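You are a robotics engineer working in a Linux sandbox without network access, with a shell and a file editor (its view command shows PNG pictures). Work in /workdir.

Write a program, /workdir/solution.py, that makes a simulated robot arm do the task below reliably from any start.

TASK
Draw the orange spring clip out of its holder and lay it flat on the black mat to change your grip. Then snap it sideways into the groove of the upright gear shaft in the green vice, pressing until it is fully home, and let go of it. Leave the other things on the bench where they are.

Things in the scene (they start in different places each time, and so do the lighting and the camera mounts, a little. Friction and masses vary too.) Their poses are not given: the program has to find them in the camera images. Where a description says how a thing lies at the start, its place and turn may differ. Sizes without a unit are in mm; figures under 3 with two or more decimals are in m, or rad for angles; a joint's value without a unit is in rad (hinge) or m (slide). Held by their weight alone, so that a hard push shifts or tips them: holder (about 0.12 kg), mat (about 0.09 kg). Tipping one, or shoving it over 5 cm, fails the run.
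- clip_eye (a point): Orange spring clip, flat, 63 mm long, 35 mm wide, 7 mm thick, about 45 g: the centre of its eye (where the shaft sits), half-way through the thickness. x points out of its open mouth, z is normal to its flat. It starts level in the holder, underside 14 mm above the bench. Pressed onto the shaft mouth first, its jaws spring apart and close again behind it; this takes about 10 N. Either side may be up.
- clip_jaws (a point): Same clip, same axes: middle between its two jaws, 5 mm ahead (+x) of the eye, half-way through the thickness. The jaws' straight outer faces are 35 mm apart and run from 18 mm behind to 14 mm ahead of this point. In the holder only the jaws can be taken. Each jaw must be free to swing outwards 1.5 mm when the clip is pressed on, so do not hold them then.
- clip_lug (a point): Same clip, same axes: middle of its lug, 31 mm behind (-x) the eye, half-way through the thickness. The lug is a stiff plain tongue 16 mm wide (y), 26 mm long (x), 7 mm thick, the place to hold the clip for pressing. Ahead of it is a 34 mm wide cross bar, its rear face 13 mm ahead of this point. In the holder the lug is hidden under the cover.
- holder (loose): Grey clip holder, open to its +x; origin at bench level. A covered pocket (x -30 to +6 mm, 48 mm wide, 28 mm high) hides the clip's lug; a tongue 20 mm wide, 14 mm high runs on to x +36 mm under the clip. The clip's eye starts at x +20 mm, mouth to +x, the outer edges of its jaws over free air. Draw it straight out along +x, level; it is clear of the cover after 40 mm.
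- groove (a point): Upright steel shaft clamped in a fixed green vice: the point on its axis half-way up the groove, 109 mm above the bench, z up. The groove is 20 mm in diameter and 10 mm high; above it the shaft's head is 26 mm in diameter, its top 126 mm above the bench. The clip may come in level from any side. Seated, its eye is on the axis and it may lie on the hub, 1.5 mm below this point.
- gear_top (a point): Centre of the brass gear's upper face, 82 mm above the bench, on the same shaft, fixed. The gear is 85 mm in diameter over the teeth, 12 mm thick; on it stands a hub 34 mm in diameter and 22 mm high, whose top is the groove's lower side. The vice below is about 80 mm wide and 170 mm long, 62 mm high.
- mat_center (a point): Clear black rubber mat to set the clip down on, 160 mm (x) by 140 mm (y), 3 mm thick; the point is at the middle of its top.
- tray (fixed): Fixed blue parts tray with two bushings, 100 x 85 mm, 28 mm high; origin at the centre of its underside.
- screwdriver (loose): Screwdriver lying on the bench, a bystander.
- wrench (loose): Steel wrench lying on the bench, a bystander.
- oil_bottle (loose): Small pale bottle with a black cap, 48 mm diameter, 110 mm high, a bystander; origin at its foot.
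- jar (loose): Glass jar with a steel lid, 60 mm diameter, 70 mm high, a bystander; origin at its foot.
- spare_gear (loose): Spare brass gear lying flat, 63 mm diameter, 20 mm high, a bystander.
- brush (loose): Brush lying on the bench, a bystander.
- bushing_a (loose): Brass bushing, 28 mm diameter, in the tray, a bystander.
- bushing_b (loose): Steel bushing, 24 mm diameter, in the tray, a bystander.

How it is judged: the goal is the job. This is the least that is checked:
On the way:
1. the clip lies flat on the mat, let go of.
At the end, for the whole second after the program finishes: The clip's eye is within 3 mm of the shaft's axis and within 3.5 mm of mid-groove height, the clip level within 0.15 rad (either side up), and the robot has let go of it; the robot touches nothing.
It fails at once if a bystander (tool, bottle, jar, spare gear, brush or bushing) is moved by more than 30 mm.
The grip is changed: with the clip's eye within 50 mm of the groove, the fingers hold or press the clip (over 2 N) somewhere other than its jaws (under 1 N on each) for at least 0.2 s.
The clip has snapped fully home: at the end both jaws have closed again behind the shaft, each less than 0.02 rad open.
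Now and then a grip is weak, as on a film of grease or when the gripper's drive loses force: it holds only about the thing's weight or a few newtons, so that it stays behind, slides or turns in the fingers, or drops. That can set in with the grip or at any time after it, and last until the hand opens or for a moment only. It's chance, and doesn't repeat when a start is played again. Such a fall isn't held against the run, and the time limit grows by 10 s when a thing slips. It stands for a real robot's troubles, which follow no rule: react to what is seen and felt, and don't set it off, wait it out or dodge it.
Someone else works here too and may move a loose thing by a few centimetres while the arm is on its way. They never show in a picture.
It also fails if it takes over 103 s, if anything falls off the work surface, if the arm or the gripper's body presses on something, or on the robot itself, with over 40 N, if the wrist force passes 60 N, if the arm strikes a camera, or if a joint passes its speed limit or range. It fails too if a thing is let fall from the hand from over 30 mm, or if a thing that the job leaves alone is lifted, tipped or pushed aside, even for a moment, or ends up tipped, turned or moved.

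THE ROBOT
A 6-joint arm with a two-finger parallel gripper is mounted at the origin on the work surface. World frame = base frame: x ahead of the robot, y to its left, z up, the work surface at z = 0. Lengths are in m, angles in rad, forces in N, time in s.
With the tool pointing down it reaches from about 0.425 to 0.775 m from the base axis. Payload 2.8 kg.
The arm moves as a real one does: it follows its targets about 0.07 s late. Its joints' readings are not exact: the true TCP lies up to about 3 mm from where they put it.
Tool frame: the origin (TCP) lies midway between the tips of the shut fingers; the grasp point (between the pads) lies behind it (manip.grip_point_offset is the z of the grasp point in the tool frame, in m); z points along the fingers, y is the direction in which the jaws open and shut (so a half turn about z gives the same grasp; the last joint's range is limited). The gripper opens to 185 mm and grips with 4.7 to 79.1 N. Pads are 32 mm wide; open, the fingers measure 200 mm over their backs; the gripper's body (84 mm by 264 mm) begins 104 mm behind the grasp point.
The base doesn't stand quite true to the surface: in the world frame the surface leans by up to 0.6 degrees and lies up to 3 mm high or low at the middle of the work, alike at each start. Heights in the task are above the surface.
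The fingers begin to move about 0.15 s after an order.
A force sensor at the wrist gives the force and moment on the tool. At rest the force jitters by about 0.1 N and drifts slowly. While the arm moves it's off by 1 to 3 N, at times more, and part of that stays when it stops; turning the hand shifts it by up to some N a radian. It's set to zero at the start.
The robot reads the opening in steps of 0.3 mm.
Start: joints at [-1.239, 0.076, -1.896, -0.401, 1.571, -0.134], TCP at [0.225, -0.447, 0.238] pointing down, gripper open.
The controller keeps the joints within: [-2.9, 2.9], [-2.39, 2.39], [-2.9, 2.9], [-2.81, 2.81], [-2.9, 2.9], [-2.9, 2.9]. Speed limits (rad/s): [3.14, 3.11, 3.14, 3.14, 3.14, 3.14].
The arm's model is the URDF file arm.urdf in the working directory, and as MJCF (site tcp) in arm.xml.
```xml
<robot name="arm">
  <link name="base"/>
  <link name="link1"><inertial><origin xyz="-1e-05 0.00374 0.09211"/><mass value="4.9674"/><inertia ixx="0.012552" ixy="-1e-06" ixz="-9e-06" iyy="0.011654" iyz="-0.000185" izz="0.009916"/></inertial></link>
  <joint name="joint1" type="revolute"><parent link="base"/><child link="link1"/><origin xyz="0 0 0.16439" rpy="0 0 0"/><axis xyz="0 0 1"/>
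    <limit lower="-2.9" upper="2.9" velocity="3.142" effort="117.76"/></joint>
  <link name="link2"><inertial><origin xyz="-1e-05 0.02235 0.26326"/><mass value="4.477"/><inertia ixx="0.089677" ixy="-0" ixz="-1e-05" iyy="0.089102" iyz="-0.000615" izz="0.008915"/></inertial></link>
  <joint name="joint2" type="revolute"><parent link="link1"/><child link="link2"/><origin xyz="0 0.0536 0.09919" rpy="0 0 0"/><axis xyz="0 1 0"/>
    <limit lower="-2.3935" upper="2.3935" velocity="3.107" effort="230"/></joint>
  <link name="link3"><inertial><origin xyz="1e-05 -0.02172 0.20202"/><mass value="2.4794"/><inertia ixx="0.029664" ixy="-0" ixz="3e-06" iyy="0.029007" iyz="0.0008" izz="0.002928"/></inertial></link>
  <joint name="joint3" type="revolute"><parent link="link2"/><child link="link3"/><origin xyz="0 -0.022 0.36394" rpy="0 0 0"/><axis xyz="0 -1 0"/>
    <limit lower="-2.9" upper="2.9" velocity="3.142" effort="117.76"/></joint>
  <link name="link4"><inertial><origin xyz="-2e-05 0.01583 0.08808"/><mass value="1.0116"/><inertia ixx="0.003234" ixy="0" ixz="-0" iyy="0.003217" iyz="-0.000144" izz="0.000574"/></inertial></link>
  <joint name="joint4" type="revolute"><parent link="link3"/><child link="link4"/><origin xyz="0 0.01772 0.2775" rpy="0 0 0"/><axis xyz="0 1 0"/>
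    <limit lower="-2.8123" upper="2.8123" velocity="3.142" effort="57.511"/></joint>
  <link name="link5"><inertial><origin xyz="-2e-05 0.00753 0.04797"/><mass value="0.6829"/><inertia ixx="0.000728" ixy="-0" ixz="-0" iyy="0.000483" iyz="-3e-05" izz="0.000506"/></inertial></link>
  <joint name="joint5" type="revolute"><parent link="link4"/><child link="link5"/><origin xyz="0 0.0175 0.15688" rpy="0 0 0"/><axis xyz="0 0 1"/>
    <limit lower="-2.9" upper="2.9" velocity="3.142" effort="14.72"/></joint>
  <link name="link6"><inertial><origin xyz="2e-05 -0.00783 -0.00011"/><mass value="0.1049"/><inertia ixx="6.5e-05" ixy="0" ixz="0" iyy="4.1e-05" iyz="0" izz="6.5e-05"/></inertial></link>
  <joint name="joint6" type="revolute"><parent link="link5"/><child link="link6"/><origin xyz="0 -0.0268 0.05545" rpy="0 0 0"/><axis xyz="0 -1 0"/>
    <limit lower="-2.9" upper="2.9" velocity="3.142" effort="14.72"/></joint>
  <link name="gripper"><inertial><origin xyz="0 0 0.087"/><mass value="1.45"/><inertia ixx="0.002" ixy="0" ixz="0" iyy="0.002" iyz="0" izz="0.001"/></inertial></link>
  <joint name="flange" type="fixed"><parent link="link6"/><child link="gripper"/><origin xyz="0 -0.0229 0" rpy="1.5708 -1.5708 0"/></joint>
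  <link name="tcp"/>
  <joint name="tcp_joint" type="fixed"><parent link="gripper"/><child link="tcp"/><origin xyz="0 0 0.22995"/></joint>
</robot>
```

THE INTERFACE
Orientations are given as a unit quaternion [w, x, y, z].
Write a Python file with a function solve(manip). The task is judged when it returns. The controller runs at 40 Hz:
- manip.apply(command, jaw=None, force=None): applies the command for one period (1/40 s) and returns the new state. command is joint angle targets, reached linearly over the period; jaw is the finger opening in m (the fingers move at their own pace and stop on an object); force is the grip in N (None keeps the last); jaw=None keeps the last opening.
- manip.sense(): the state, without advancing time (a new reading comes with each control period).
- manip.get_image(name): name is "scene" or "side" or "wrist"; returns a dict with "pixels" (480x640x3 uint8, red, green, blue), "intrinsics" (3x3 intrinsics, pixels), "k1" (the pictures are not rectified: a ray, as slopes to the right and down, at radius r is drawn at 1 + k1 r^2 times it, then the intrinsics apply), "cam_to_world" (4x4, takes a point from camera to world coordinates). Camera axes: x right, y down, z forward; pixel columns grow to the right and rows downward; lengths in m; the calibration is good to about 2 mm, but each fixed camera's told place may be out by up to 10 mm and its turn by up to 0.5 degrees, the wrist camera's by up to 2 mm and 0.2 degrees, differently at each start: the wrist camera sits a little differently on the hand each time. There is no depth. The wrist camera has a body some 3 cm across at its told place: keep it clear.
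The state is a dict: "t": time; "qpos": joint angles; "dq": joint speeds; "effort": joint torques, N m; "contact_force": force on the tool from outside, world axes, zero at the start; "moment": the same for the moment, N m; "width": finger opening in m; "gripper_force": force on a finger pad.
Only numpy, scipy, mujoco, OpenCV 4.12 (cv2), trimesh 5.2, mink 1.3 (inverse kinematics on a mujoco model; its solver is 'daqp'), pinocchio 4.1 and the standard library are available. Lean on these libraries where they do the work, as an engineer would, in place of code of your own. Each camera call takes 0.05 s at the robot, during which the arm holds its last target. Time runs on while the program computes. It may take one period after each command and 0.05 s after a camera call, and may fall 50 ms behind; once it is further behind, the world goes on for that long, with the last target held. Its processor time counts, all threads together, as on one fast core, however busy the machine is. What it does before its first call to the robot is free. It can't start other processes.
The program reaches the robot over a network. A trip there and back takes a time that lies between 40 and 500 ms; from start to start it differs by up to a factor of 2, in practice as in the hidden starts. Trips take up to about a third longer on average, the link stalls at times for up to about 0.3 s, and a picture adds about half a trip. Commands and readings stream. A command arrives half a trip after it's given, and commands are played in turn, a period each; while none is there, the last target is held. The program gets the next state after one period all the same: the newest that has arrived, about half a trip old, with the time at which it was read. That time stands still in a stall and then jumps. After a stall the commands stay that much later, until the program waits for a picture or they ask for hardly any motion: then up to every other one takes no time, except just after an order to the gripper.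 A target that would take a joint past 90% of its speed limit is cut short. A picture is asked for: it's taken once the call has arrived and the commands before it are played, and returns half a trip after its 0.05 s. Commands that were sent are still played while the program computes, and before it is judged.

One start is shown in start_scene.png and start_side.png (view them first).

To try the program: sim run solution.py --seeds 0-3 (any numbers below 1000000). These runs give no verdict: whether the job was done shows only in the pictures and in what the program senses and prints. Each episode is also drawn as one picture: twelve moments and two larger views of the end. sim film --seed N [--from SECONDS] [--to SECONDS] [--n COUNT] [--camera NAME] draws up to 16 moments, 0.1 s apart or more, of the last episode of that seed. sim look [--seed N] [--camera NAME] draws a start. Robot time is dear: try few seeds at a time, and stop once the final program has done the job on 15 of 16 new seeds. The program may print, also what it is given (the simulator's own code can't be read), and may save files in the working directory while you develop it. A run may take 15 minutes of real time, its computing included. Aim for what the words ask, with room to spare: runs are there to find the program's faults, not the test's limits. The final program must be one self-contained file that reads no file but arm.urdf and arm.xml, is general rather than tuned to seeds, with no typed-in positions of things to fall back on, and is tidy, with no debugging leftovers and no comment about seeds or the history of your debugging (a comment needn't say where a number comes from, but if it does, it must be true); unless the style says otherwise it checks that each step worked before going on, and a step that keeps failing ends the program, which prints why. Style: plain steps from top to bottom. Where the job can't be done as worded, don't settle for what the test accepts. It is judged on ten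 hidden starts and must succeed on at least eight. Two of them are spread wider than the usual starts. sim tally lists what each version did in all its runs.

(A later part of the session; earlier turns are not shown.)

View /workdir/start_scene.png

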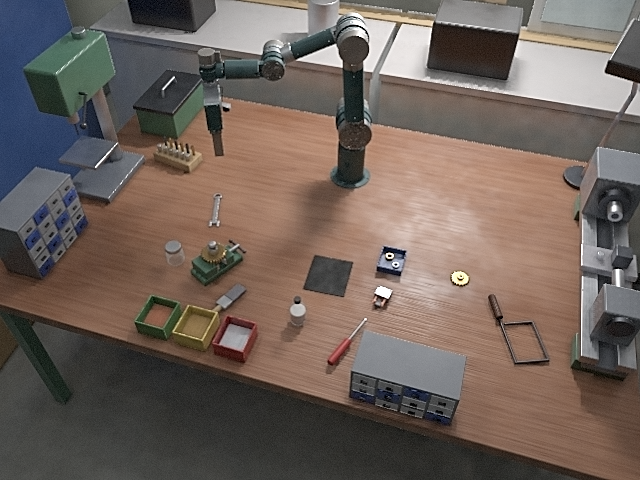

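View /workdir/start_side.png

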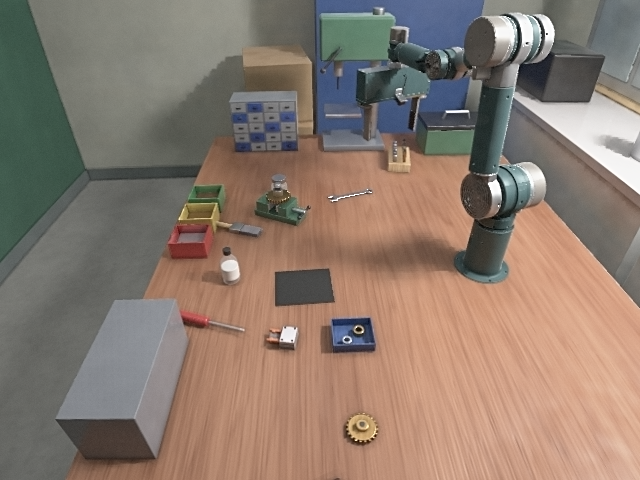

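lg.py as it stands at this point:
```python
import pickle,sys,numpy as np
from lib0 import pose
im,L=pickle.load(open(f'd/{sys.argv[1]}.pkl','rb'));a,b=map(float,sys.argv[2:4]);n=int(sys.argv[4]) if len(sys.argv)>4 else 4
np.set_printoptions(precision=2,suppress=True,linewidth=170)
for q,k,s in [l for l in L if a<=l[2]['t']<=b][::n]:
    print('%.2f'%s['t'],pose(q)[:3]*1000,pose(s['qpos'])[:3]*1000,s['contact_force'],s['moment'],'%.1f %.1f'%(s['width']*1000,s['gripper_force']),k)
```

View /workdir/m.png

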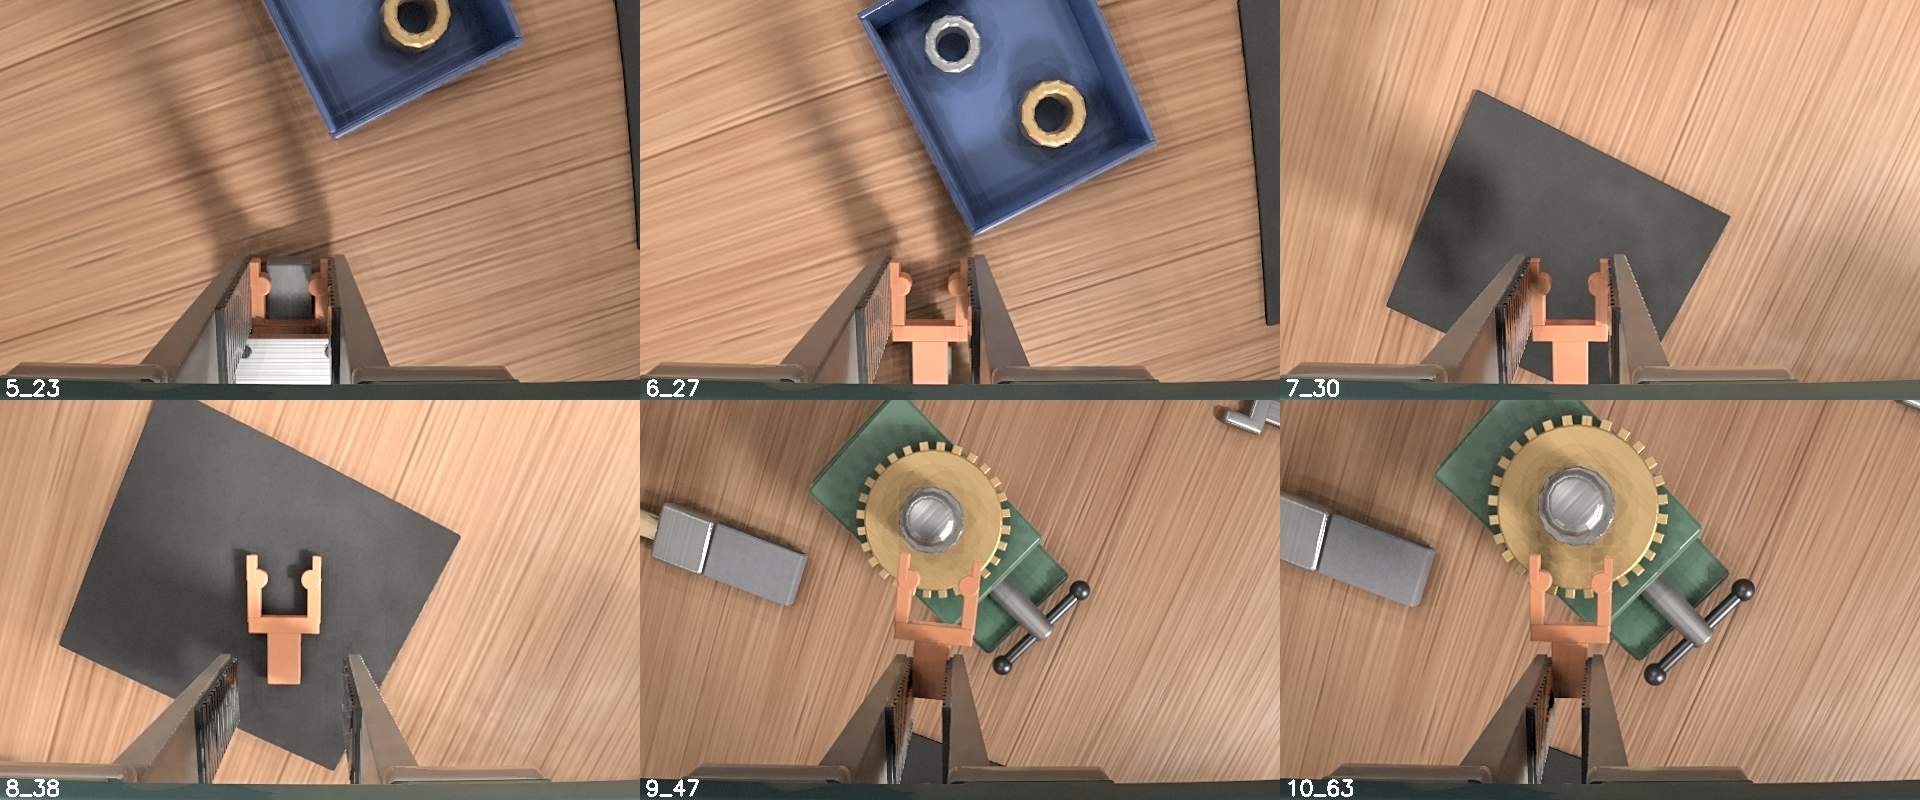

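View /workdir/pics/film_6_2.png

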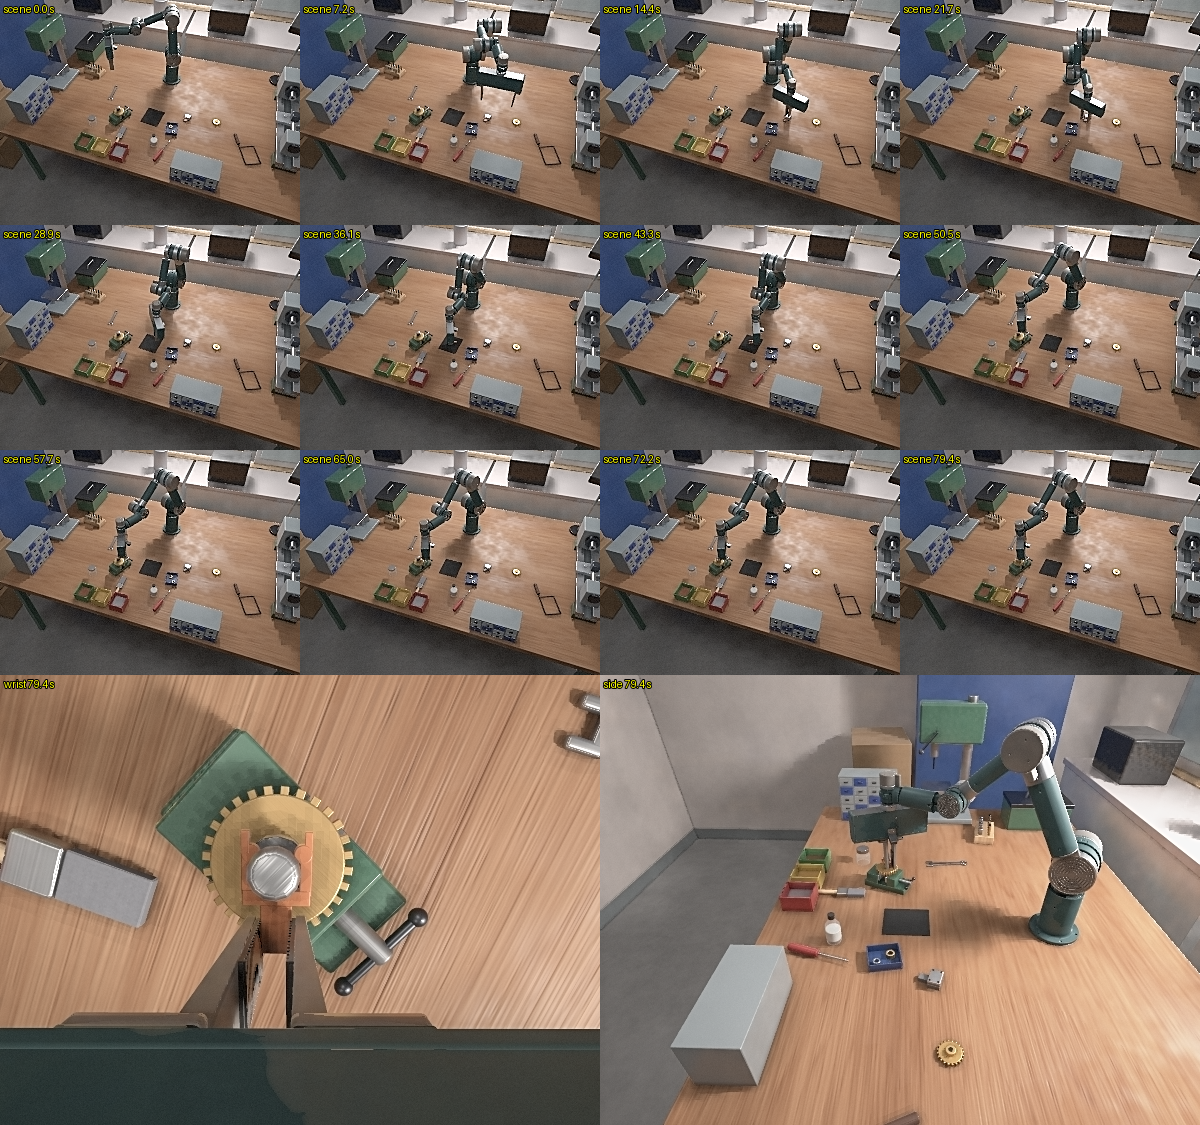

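```bash
cd /workdir; python lg.py 2b47 40.5 45.5 4; python lg.py 0779 36.8 41 5; python lg.py 0779 20 25 6; python -c "
import cv2,numpy as np,pickle
a=pickle.load(open('d/2b47.pkl','rb'))[0];b=pickle.load(open('d/0779.pkl','rb'))[0]
I=[a['9_47'],a['10_63'],list(b.values())[-1]]
cv2.imwrite('m.png',cv2.resize(np.hstack([i['pixels'][140:385,220:360,::-1] for i in I]),None,fx=4.5,fy=4.5,interpolation=cv2.INTER_CUBIC))"; sim film --seed 2 --from 41 --to 46 --n 12 --camera wrist
```

View /workdir/m.png

```text
40.51 [474.85  10.61   2.71] [475.12  10.66   3.42] [-0.25 -0.33 -0.19] [ 0.01 -0.    0.01] 47.9 0.0 {}
40.60 [474.85  10.61   2.46] [474.96  10.68   3.14] [-0.08 -0.24 -0.23] [ 0.01 -0.    0.  ] 47.9 0.0 {}
40.72 [474.85  10.61   2.21] [474.87  10.69   2.97] [-0.14 -0.15  0.01] [ 0.01 -0.01 -0.  ] 47.9 0.0 {}
40.79 [474.85  10.61   1.96] [474.84  10.7    2.93] [-0.09 -0.02 -0.01] [ 0.01 -0.    0.  ] 47.9 0.0 {}
40.90 [474.85  10.61   1.89] [474.82  10.7    2.89] [-0.07 -0.1  -0.14] [ 0.01 -0.    0.01] 47.9 0.0 {}
41.02 [474.85  10.61   1.89] [475.03  10.68   2.89] [ 0.06 -0.    0.1 ] [ 0.01 -0.    0.  ] 47.9 0.0 {}
41.11 [474.85  10.61   1.7 ] [474.98  10.68   2.58] [-0.09 -0.22 -0.13] [-0.01  0.    0.  ] 47.9 0.0 {}
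41.22 [474.85  10.61   1.45] [474.99  10.68   2.3 ] [-0.15 -0.34  0.14] [ 0.01 -0.01  0.01] 47.9 0.0 {}
41.31 [474.85  10.61   1.2 ] [475.01  10.68   2.07] [-0.04 -0.21  0.01] [ 0.01 -0.    0.  ] 47.9 0.0 {}
41.39 [474.85  10.61   1.  ] [475.02  10.67   2.01] [-0.53 -0.14  2.11] [0.03 0.05 0.01] 47.9 1.1 {}
41.52 [474.85  10.61   1.  ] [474.99  10.67   2.02] [ 0.37 -0.38  1.3 ] [-0.01 -0.13 -0.  ] 47.9 0.7 {}
41.61 [474.85  10.61   1.  ] [475.03  10.68   1.97] [-2.4   0.01  4.66] [0.08 0.46 0.03] 47.9 2.4 {}
41.72 [474.85  10.61   2.45] [475.1   10.67   1.89] [-6.2   0.37 11.12] [0.24 1.22 0.08] 47.9 5.6 {}
41.80 [474.85  10.61   2.45] [475.13  10.68   1.86] [-7.78  0.51 13.37] [0.31 1.56 0.1 ] 47.9 6.8 {}
41.92 [474.85  10.61   2.45] [475.18  10.68   1.82] [-10.41   0.81  17.67] [0.41 2.13 0.14] 47.9 8.8 {}
42.02 [474.85  10.61   2.45] [475.17  10.67   1.81] [-10.37   0.82  17.34] [0.42 2.1  0.14] 47.9 8.7 {}
42.11 [474.85  10.61   2.45] [475.18  10.68   1.81] [-10.35   0.8   17.28] [0.42 2.1  0.15] 47.9 8.7 {}
42.22 [474.85  10.61   2.45] [475.22  10.67   1.91] [-4.49  0.48  7.33] [0.23 0.91 0.05] 47.9 3.7 {}
42.31 [474.85  10.61   2.45] [475.22  10.67   1.91] [-4.86  0.45  7.53] [0.22 0.97 0.05] 47.9 3.8 {}
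42.40 [474.85  10.61   2.45] [475.23  10.67   1.92] [-4.86  0.42  7.55] [0.22 0.97 0.05] 47.9 3.8 {}
42.48 [474.85  10.61   2.45] [475.21  10.66   1.9 ] [-4.9   0.4   7.62] [0.21 0.98 0.06] 47.9 3.8 {}
42.61 [474.85  10.61   2.45] [475.22  10.67   1.9 ] [-4.8   0.3   7.53] [0.21 0.97 0.06] 47.9 3.8 {}
42.72 [474.85  10.61   2.45] [475.22  10.67   1.9 ] [-4.82  0.42  7.55] [0.22 0.98 0.06] 47.9 3.8 {}
42.79 [474.85  10.61   2.45] [475.22  10.66   1.91] [-4.84  0.37  7.54] [0.21 0.98 0.06] 47.9 3.8 {}
42.92 [474.85  10.61   2.45] [475.22  10.67   1.91] [-4.88  0.37  7.49] [0.22 0.97 0.06] 47.9 3.8 {}
43.02 [474.85  10.61   2.45] [475.23  10.66   1.91] [-4.82  0.35  7.37] [0.22 0.98 0.06] 47.9 3.8 {}
43.09 [474.85  10.61   2.45] [475.22  10.67   1.91] [-4.83  0.33  7.48] [0.22 0.98 0.06] 47.9 3.8 {}
43.21 [474.85  10.61   2.45] [475.22  10.66   1.9 ] [-4.84  0.45  7.54] [0.21 0.98 0.05] 47.9 3.8 {}
43.32 [474.85  10.61   2.45] [475.23  10.66   1.91] [-4.8   0.33  7.58] [0.22 0.97 0.06] 47.9 3.8 {}
43.38 [474.85  10.61   2.45] [475.22  10.67   1.91] [-4.88  0.34  7.43] [0.22 0.97 0.06] 47.9 3.8 {}
43.51 [474.85  10.61   2.45] [475.23  10.67   1.91] [-4.77  0.34  7.51] [0.22 0.97 0.06] 47.9 3.8 {}
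43.61 [474.85  10.61   2.45] [475.22  10.67   1.9 ] [-4.83  0.39  7.52] [0.21 0.98 0.06] 47.9 3.8 {}
43.67 [474.85  10.61   2.45] [475.22  10.66   1.9 ] [-4.87  0.4   7.44] [0.21 0.97 0.06] 47.9 3.8 {}
43.79 [474.85  10.61   2.45] [475.31  10.67   1.95] [2.32 0.14 2.53] [ 0.13 -0.57 -0.  ] 46.6 1.1 {}
43.80 [474.85  10.61   2.45] [475.3   10.67   1.94] [1.72 0.89 2.61] [ 0.31 -0.72  0.  ] 45.8 1.7 {}
43.98 [474.85  10.61   2.45] [475.06  10.72   1.84] [3.93 1.05 4.94] [ 0.35 -1.07  0.05] 16.1 67.3 {}
44.10 [474.85  10.61   2.45] [475.04  10.71   1.84] [3.58 0.95 5.09] [ 0.29 -0.98  0.05] 15.5 67.6 {}
44.22 [474.85  10.61   2.45] [475.03  10.72   1.84] [3.5  0.95 5.05] [ 0.3  -0.98  0.04] 15.5 67.6 {}
44.31 [474.85  10.61   2.45] [475.03  10.72   1.83] [3.51 0.95 5.07] [ 0.29 -0.98  0.04] 15.5 67.6 {}
44.41 [474.85  10.61   3.48] [475.04  10.72   1.84] [3.51 0.95 5.06] [ 0.29 -0.98  0.05] 15.5 67.6 {}
44.51 [474.85  10.61   9.45] [475.04  10.71   1.84] [3.58 0.98 5.04] [ 0.29 -0.98  0.05] 15.5 67.6 {}
44.60 [474.85  10.61  22.36] [475.04  10.72   1.84] [3.6  1.01 4.98] [ 0.29 -0.98  0.04] 15.5 67.6 {}
44.70 [474.85  10.61  41.66] [475.04  10.72   1.84] [3.56 0.99 5.  ] [ 0.29 -0.98  0.05] 15.5 67.6 {}
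44.81 [474.85  10.61  65.09] [475.03  10.72   1.84] [3.52 0.99 5.04] [ 0.29 -0.99  0.04] 15.5 67.6 {}
44.92 [474.85  10.61  89.4 ] [473.8   10.82   1.94] [ 0.84 -0.79  0.34] [-0.03 -0.31  0.01] 15.5 67.5 {}
45.01 [474.85  10.61 111.13] [471.28  11.11   5.26] [-0.14 -0.91 -2.98] [ 0.02 -0.03  0.01] 15.5 67.4 {}
45.10 [474.85  10.61 127.43] [469.23  11.37  15.11] [-0.11  0.19 -2.05] [0.02 0.01 0.01] 15.5 67.4 {}
45.20 [474.85  10.61 136.8 ] [469.02  11.39  33.25] [-1.7  -0.41 -0.69] [ 0.02 -0.02  0.01] 15.5 67.4 {}
45.30 [474.85  10.61 139.86] [469.77  11.29  56.82] [-0.58  1.88 -1.5 ] [ 0.01 -0.01  0.01] 15.5 67.4 {}
45.41 [474.89  10.5  140.  ] [471.1   11.14  82.95] [-0.82  0.58 -0.15] [ 0.01 -0.02  0.01] 15.5 67.4 {}
45.49 [475.79   8.03 140.  ] [471.2   11.13 101.48] [-1.48 -0.48 -1.87] [ 0.02 -0.    0.  ] 15.5 67.4 {}
36.81 [ 508.9  -103.61    2.6 ] [ 509.12 -103.65    3.27] [-0.09 -0.06 -0.05] [ 0.   -0.   -0.01] 47.9 0.0 {}
36.94 [ 508.9  -103.61    2.29] [ 509.01 -103.61    3.02] [-0.05  0.07  0.33] [ 0.   -0.01  0.  ] 47.9 0.0 {}
37.07 [ 508.9  -103.61    1.98] [ 508.96 -103.59    2.93] [ 0.13 -0.04  0.3 ] [ 0.   -0.01 -0.01] 47.9 0.0 {}
37.17 [ 508.9  -103.61    1.85] [ 509.   -103.6     2.84] [0.23 0.05 0.46] [-0.   -0.01  0.01] 47.9 0.0 {}
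37.30 [ 508.9  -103.61    1.67] [ 509.04 -103.62    2.52] [0.21 0.02 0.12] [-0.   -0.01 -0.  ] 47.9 0.0 {}
37.43 [ 508.9  -103.61    1.35] [ 509.   -103.61    2.13] [0.31 0.12 0.63] [-0.   -0.01  0.01] 47.9 0.0 {}
37.57 [ 508.9  -103.61    1.04] [ 508.86 -103.55    1.9 ] [-0.35  0.18  1.95] [0.05 0.1  0.01] 47.9 0.9 {}
37.68 [ 508.9  -103.61    0.88] [ 508.9  -103.56    1.87] [-2.25  0.79  4.3 ] [0.22 0.52 0.06] 47.9 2.1 {}
37.80 [ 508.9  -103.61    2.35] [ 509.04 -103.61    1.83] [-4.17  1.53  7.73] [0.45 0.93 0.1 ] 47.9 3.7 {}
37.92 [ 508.9  -103.61    2.35] [ 509.24 -103.66    1.78] [-6.12  2.17 11.04] [0.65 1.29 0.13] 47.9 5.4 {}
38.06 [ 508.9  -103.61    2.35] [ 509.43 -103.72    1.73] [-7.35  2.67 13.26] [0.8  1.55 0.15] 47.9 6.6 {}
38.19 [ 508.9  -103.61    2.35] [ 509.45 -103.72    1.74] [-7.19  2.55 13.09] [0.79 1.53 0.16] 47.9 6.5 {}
38.32 [ 508.9  -103.61    2.35] [ 509.45 -103.72    1.73] [-7.28  2.55 13.22] [0.8  1.53 0.15] 47.9 6.5 {}
38.42 [ 508.9  -103.61    2.35] [ 509.45 -103.73    1.74] [-7.15  2.57 13.22] [0.8  1.52 0.16] 47.9 6.5 {}
38.57 [ 508.9  -103.61    2.35] [ 509.45 -103.72    1.74] [-7.12  2.43 13.21] [0.79 1.53 0.15] 47.9 6.5 {}
38.68 [ 508.9  -103.61    2.35] [ 509.46 -103.73    1.75] [-7.18  2.55 13.19] [0.79 1.53 0.15] 47.9 6.5 {}
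38.81 [ 508.9  -103.61    2.35] [ 509.45 -103.73    1.74] [-7.15  2.46 13.18] [0.79 1.52 0.15] 47.9 6.5 {}
38.93 [ 508.9  -103.61    2.35] [ 509.45 -103.73    1.74] [-7.14  2.62 13.29] [0.79 1.52 0.15] 47.9 6.5 {}
39.06 [ 508.9  -103.61    2.35] [ 509.45 -103.72    1.74] [-7.16  2.52 13.19] [0.8  1.52 0.15] 47.9 6.5 {}
39.18 [ 508.9  -103.61    2.35] [ 509.45 -103.73    1.74] [-7.15  2.6  13.31] [0.79 1.52 0.15] 47.9 6.5 {}
39.31 [ 508.9  -103.61    2.35] [ 509.45 -103.73    1.73] [-7.12  2.58 13.22] [0.8  1.53 0.15] 47.9 6.5 {}
39.41 [ 508.9  -103.61    2.35] [ 509.45 -103.72    1.74] [-7.16  2.57 13.28] [0.79 1.53 0.14] 47.9 6.5 {}
39.56 [ 508.9  -103.61    2.35] [ 509.45 -103.72    1.73] [-7.2   2.45 13.31] [0.79 1.53 0.15] 47.9 6.5 {}
39.69 [ 508.9  -103.61    2.35] [ 509.45 -103.72    1.74] [-7.07  2.45 13.19] [0.79 1.53 0.15] 47.9 6.5 {}
39.82 [ 508.9  -103.61    2.35] [ 509.71 -103.21    1.77] [2.36 2.62 4.91] [ 0.55 -0.75  0.05] 41.7 2.4 {}
39.85 [ 508.9  -103.61    2.35] [ 509.7  -103.21    1.75] [2.51 2.   4.36] [ 0.47 -0.73  0.04] 36.5 2.2 {}
40.07 [ 508.9  -103.61    2.35] [ 509.5  -103.19    1.71] [3.14 0.48 4.46] [ 0.12 -0.84  0.01] 15.0 70.6 {}
40.19 [ 508.9  -103.61    2.35] [ 509.16 -103.11    1.74] [ 2.69 -0.28  3.7 ] [-0.14 -0.72  0.  ] 15.0 70.8 {}
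40.32 [ 508.9  -103.61    2.37] [ 508.82 -103.09    1.79] [1.99 0.57 2.58] [ 0.09 -0.54  0.02] 15.0 70.3 {}
40.44 [ 508.9  -103.61    5.56] [ 508.61 -103.17    1.79] [1.19 1.12 1.54] [ 0.2  -0.35  0.02] 15.0 70.1 {}
40.53 [ 508.9  -103.61   18.39] [ 508.53 -103.26    1.83] [0.71 1.12 0.94] [ 0.2  -0.21  0.02] 15.0 70.1 {}
40.69 [ 508.9  -103.61   41.59] [ 508.39 -103.42    1.84] [0.33 0.51 0.11] [ 0.08 -0.09  0.02] 15.0 70.0 {}
40.82 [ 508.9  -103.61   71.18] [ 507.71 -103.29    2.64] [ 0.46  0.32 -0.94] [ 0.01 -0.02 -0.01] 15.0 70.0 {}
40.94 [ 508.9  -103.61  100.76] [ 506.17 -102.75   10.39] [ 0.22 -0.02  0.49] [ 0.02 -0.05 -0.  ] 15.0 70.0 {}
20.02 [497.04  -1.05  11.75] [497.01  -1.03  11.56] [ 0.65  1.41 -0.06] [ 0.02 -0.02  0.03] 47.9 0.0 {'jaw': 0.0, 'force': 20}
20.18 [497.04  -1.05  11.75] [497.01  -1.04  11.55] [0.59 1.41 0.06] [ 0.02 -0.01  0.02] 47.9 0.0 {}
20.32 [497.04  -1.05  11.75] [497.    -1.04  11.55] [0.66 1.39 0.06] [ 0.01 -0.01  0.03] 47.9 0.0 {}
20.45 [497.04  -1.05  11.75] [497.02  -1.04  11.56] [ 0.75  1.38 -0.04] [ 0.02 -0.02  0.03] 47.9 0.0 {}
20.62 [497.04  -1.05  11.75] [496.99  -1.03  11.54] [0.49 1.15 0.06] [ 0.02 -0.01  0.01] 34.4 21.2 {}
20.77 [497.04  -1.05  11.75] [497.    -1.04  11.55] [0.64 1.29 0.14] [ 0.02 -0.01  0.02] 34.4 20.0 {}
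20.93 [497.04  -1.05  11.75] [497.    -1.04  11.55] [0.69 1.23 0.18] [ 0.02 -0.02  0.03] 34.4 20.0 {}
21.63 [497.04  -1.05  11.75] [496.9   -1.03  11.51] [1.48 1.2  2.45] [-0.   -0.16  0.02] 34.4 20.0 {}
21.77 [497.17  -1.06  11.75] [496.89  -1.02  11.51] [1.41 1.17 2.31] [-0.01 -0.16  0.03] 34.4 20.0 {}
21.94 [497.76  -1.1   11.75] [496.9   -1.03  11.51] [1.39 1.14 2.38] [-0.01 -0.16  0.02] 34.4 20.0 {}
22.08 [499.06  -1.18  11.75] [496.88  -1.03  11.5 ] [1.38 1.28 2.34] [-0.01 -0.15  0.03] 34.4 20.0 {}
22.24 [501.18  -1.32  11.75] [496.89  -1.02  11.51] [1.42 1.19 2.39] [-0.01 -0.16  0.02] 34.4 20.0 {}
22.39 [504.09  -1.5   11.75] [496.89  -1.03  11.51] [1.44 1.18 2.39] [-0.01 -0.15  0.03] 34.4 20.0 {}
22.54 [507.7   -1.73  11.75] [498.09  -1.14  11.85] [ 0.55  1.4  -0.61] [ 0.01 -0.01  0.03] 34.4 20.0 {}
22.69 [511.83  -2.    11.75] [501.82  -1.3   12.78] [0.9  1.05 0.15] [ 0.03 -0.02  0.03] 34.4 20.0 {}
22.81 [516.25  -2.28  11.75] [504.2   -1.44  12.33] [ 0.75  1.64 -0.34] [ 0.01 -0.02  0.02] 34.4 20.0 {}
22.98 [520.72  -2.56  11.75] [508.45  -1.74  11.89] [0.91 1.62 0.2 ] [ 0.01 -0.03  0.02] 34.4 20.0 {}
23.14 [524.97  -2.83  11.75] [512.49  -2.03  11.8 ] [ 0.34  1.52 -0.81] [ 0.01 -0.01  0.03] 34.4 20.0 {}
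23.28 [528.78  -3.08  11.75] [516.63  -2.3   11.77] [0.3  1.81 0.07] [ 0.02 -0.02  0.03] 34.4 20.0 {}
23.44 [531.94  -3.28  11.75] [521.41  -2.6   11.78] [ 0.56  1.52 -0.48] [ 0.03 -0.01  0.02] 34.4 20.0 {}
23.58 [534.33  -3.43  11.75] [525.38  -2.86  11.8 ] [ 0.01  1.64 -0.02] [ 0.02 -0.02  0.03] 34.4 20.0 {}
23.74 [535.9   -3.53  11.75] [529.14  -3.09  11.8 ] [0.33 1.19 0.12] [0.02 0.03 0.03] 34.4 20.0 {}
23.89 [536.71  -3.58  11.75] [532.27  -3.29  11.8 ] [0.62 1.46 0.35] [0.03 0.05 0.03] 34.4 20.0 {}
24.03 [536.95  -3.6   11.75] [534.48  -3.45  11.81] [0.67 1.73 0.42] [0.03 0.07 0.03] 34.4 20.0 {}
24.16 [536.96  -3.6   11.75] [535.8   -3.52  11.8 ] [0.05 1.5  0.71] [0.03 0.07 0.03] 34.4 20.0 {}
24.93 [536.96  -3.6   12.48] [536.98  -3.6   11.77] [0.08 1.65 0.67] [0.02 0.08 0.02] 34.4 20.0 {}
picture: /workdir/pics/part_1_2.png
```

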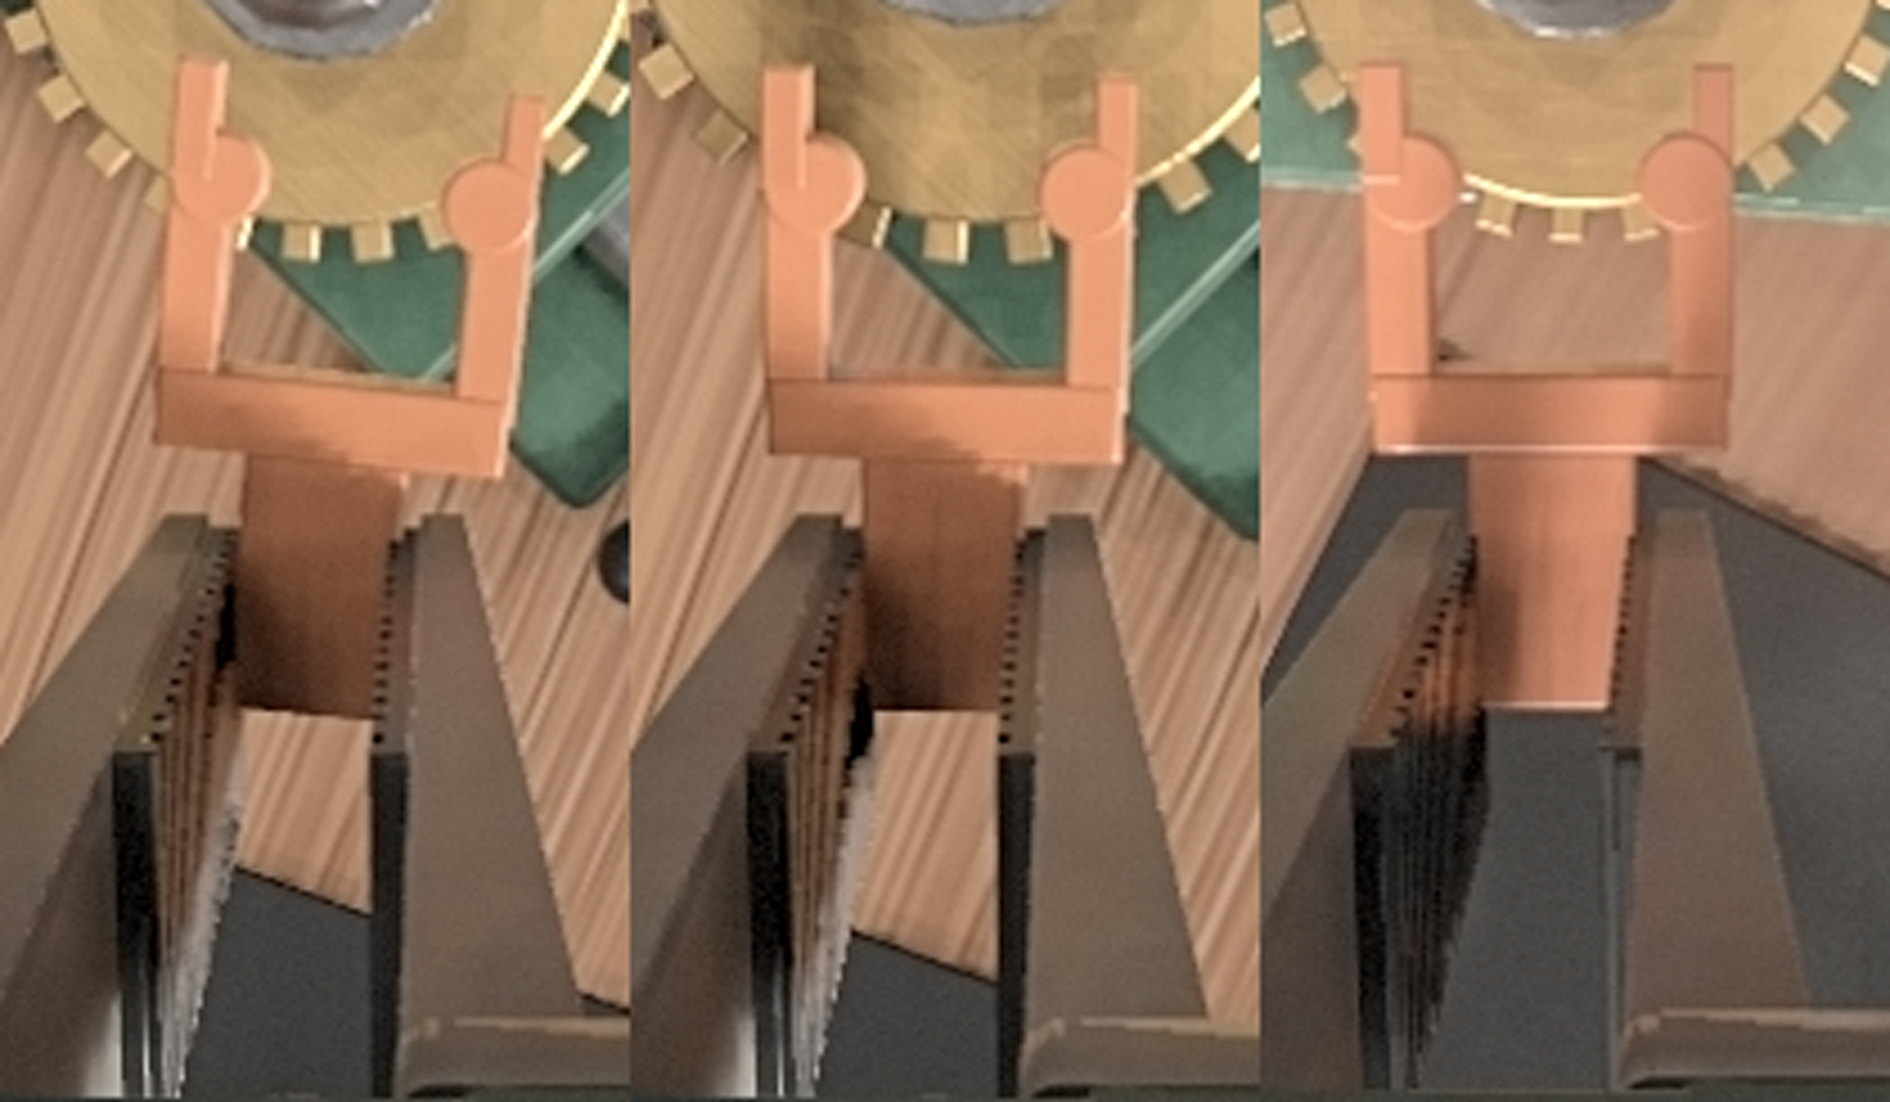

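View /workdir/pics/part_1_2.png

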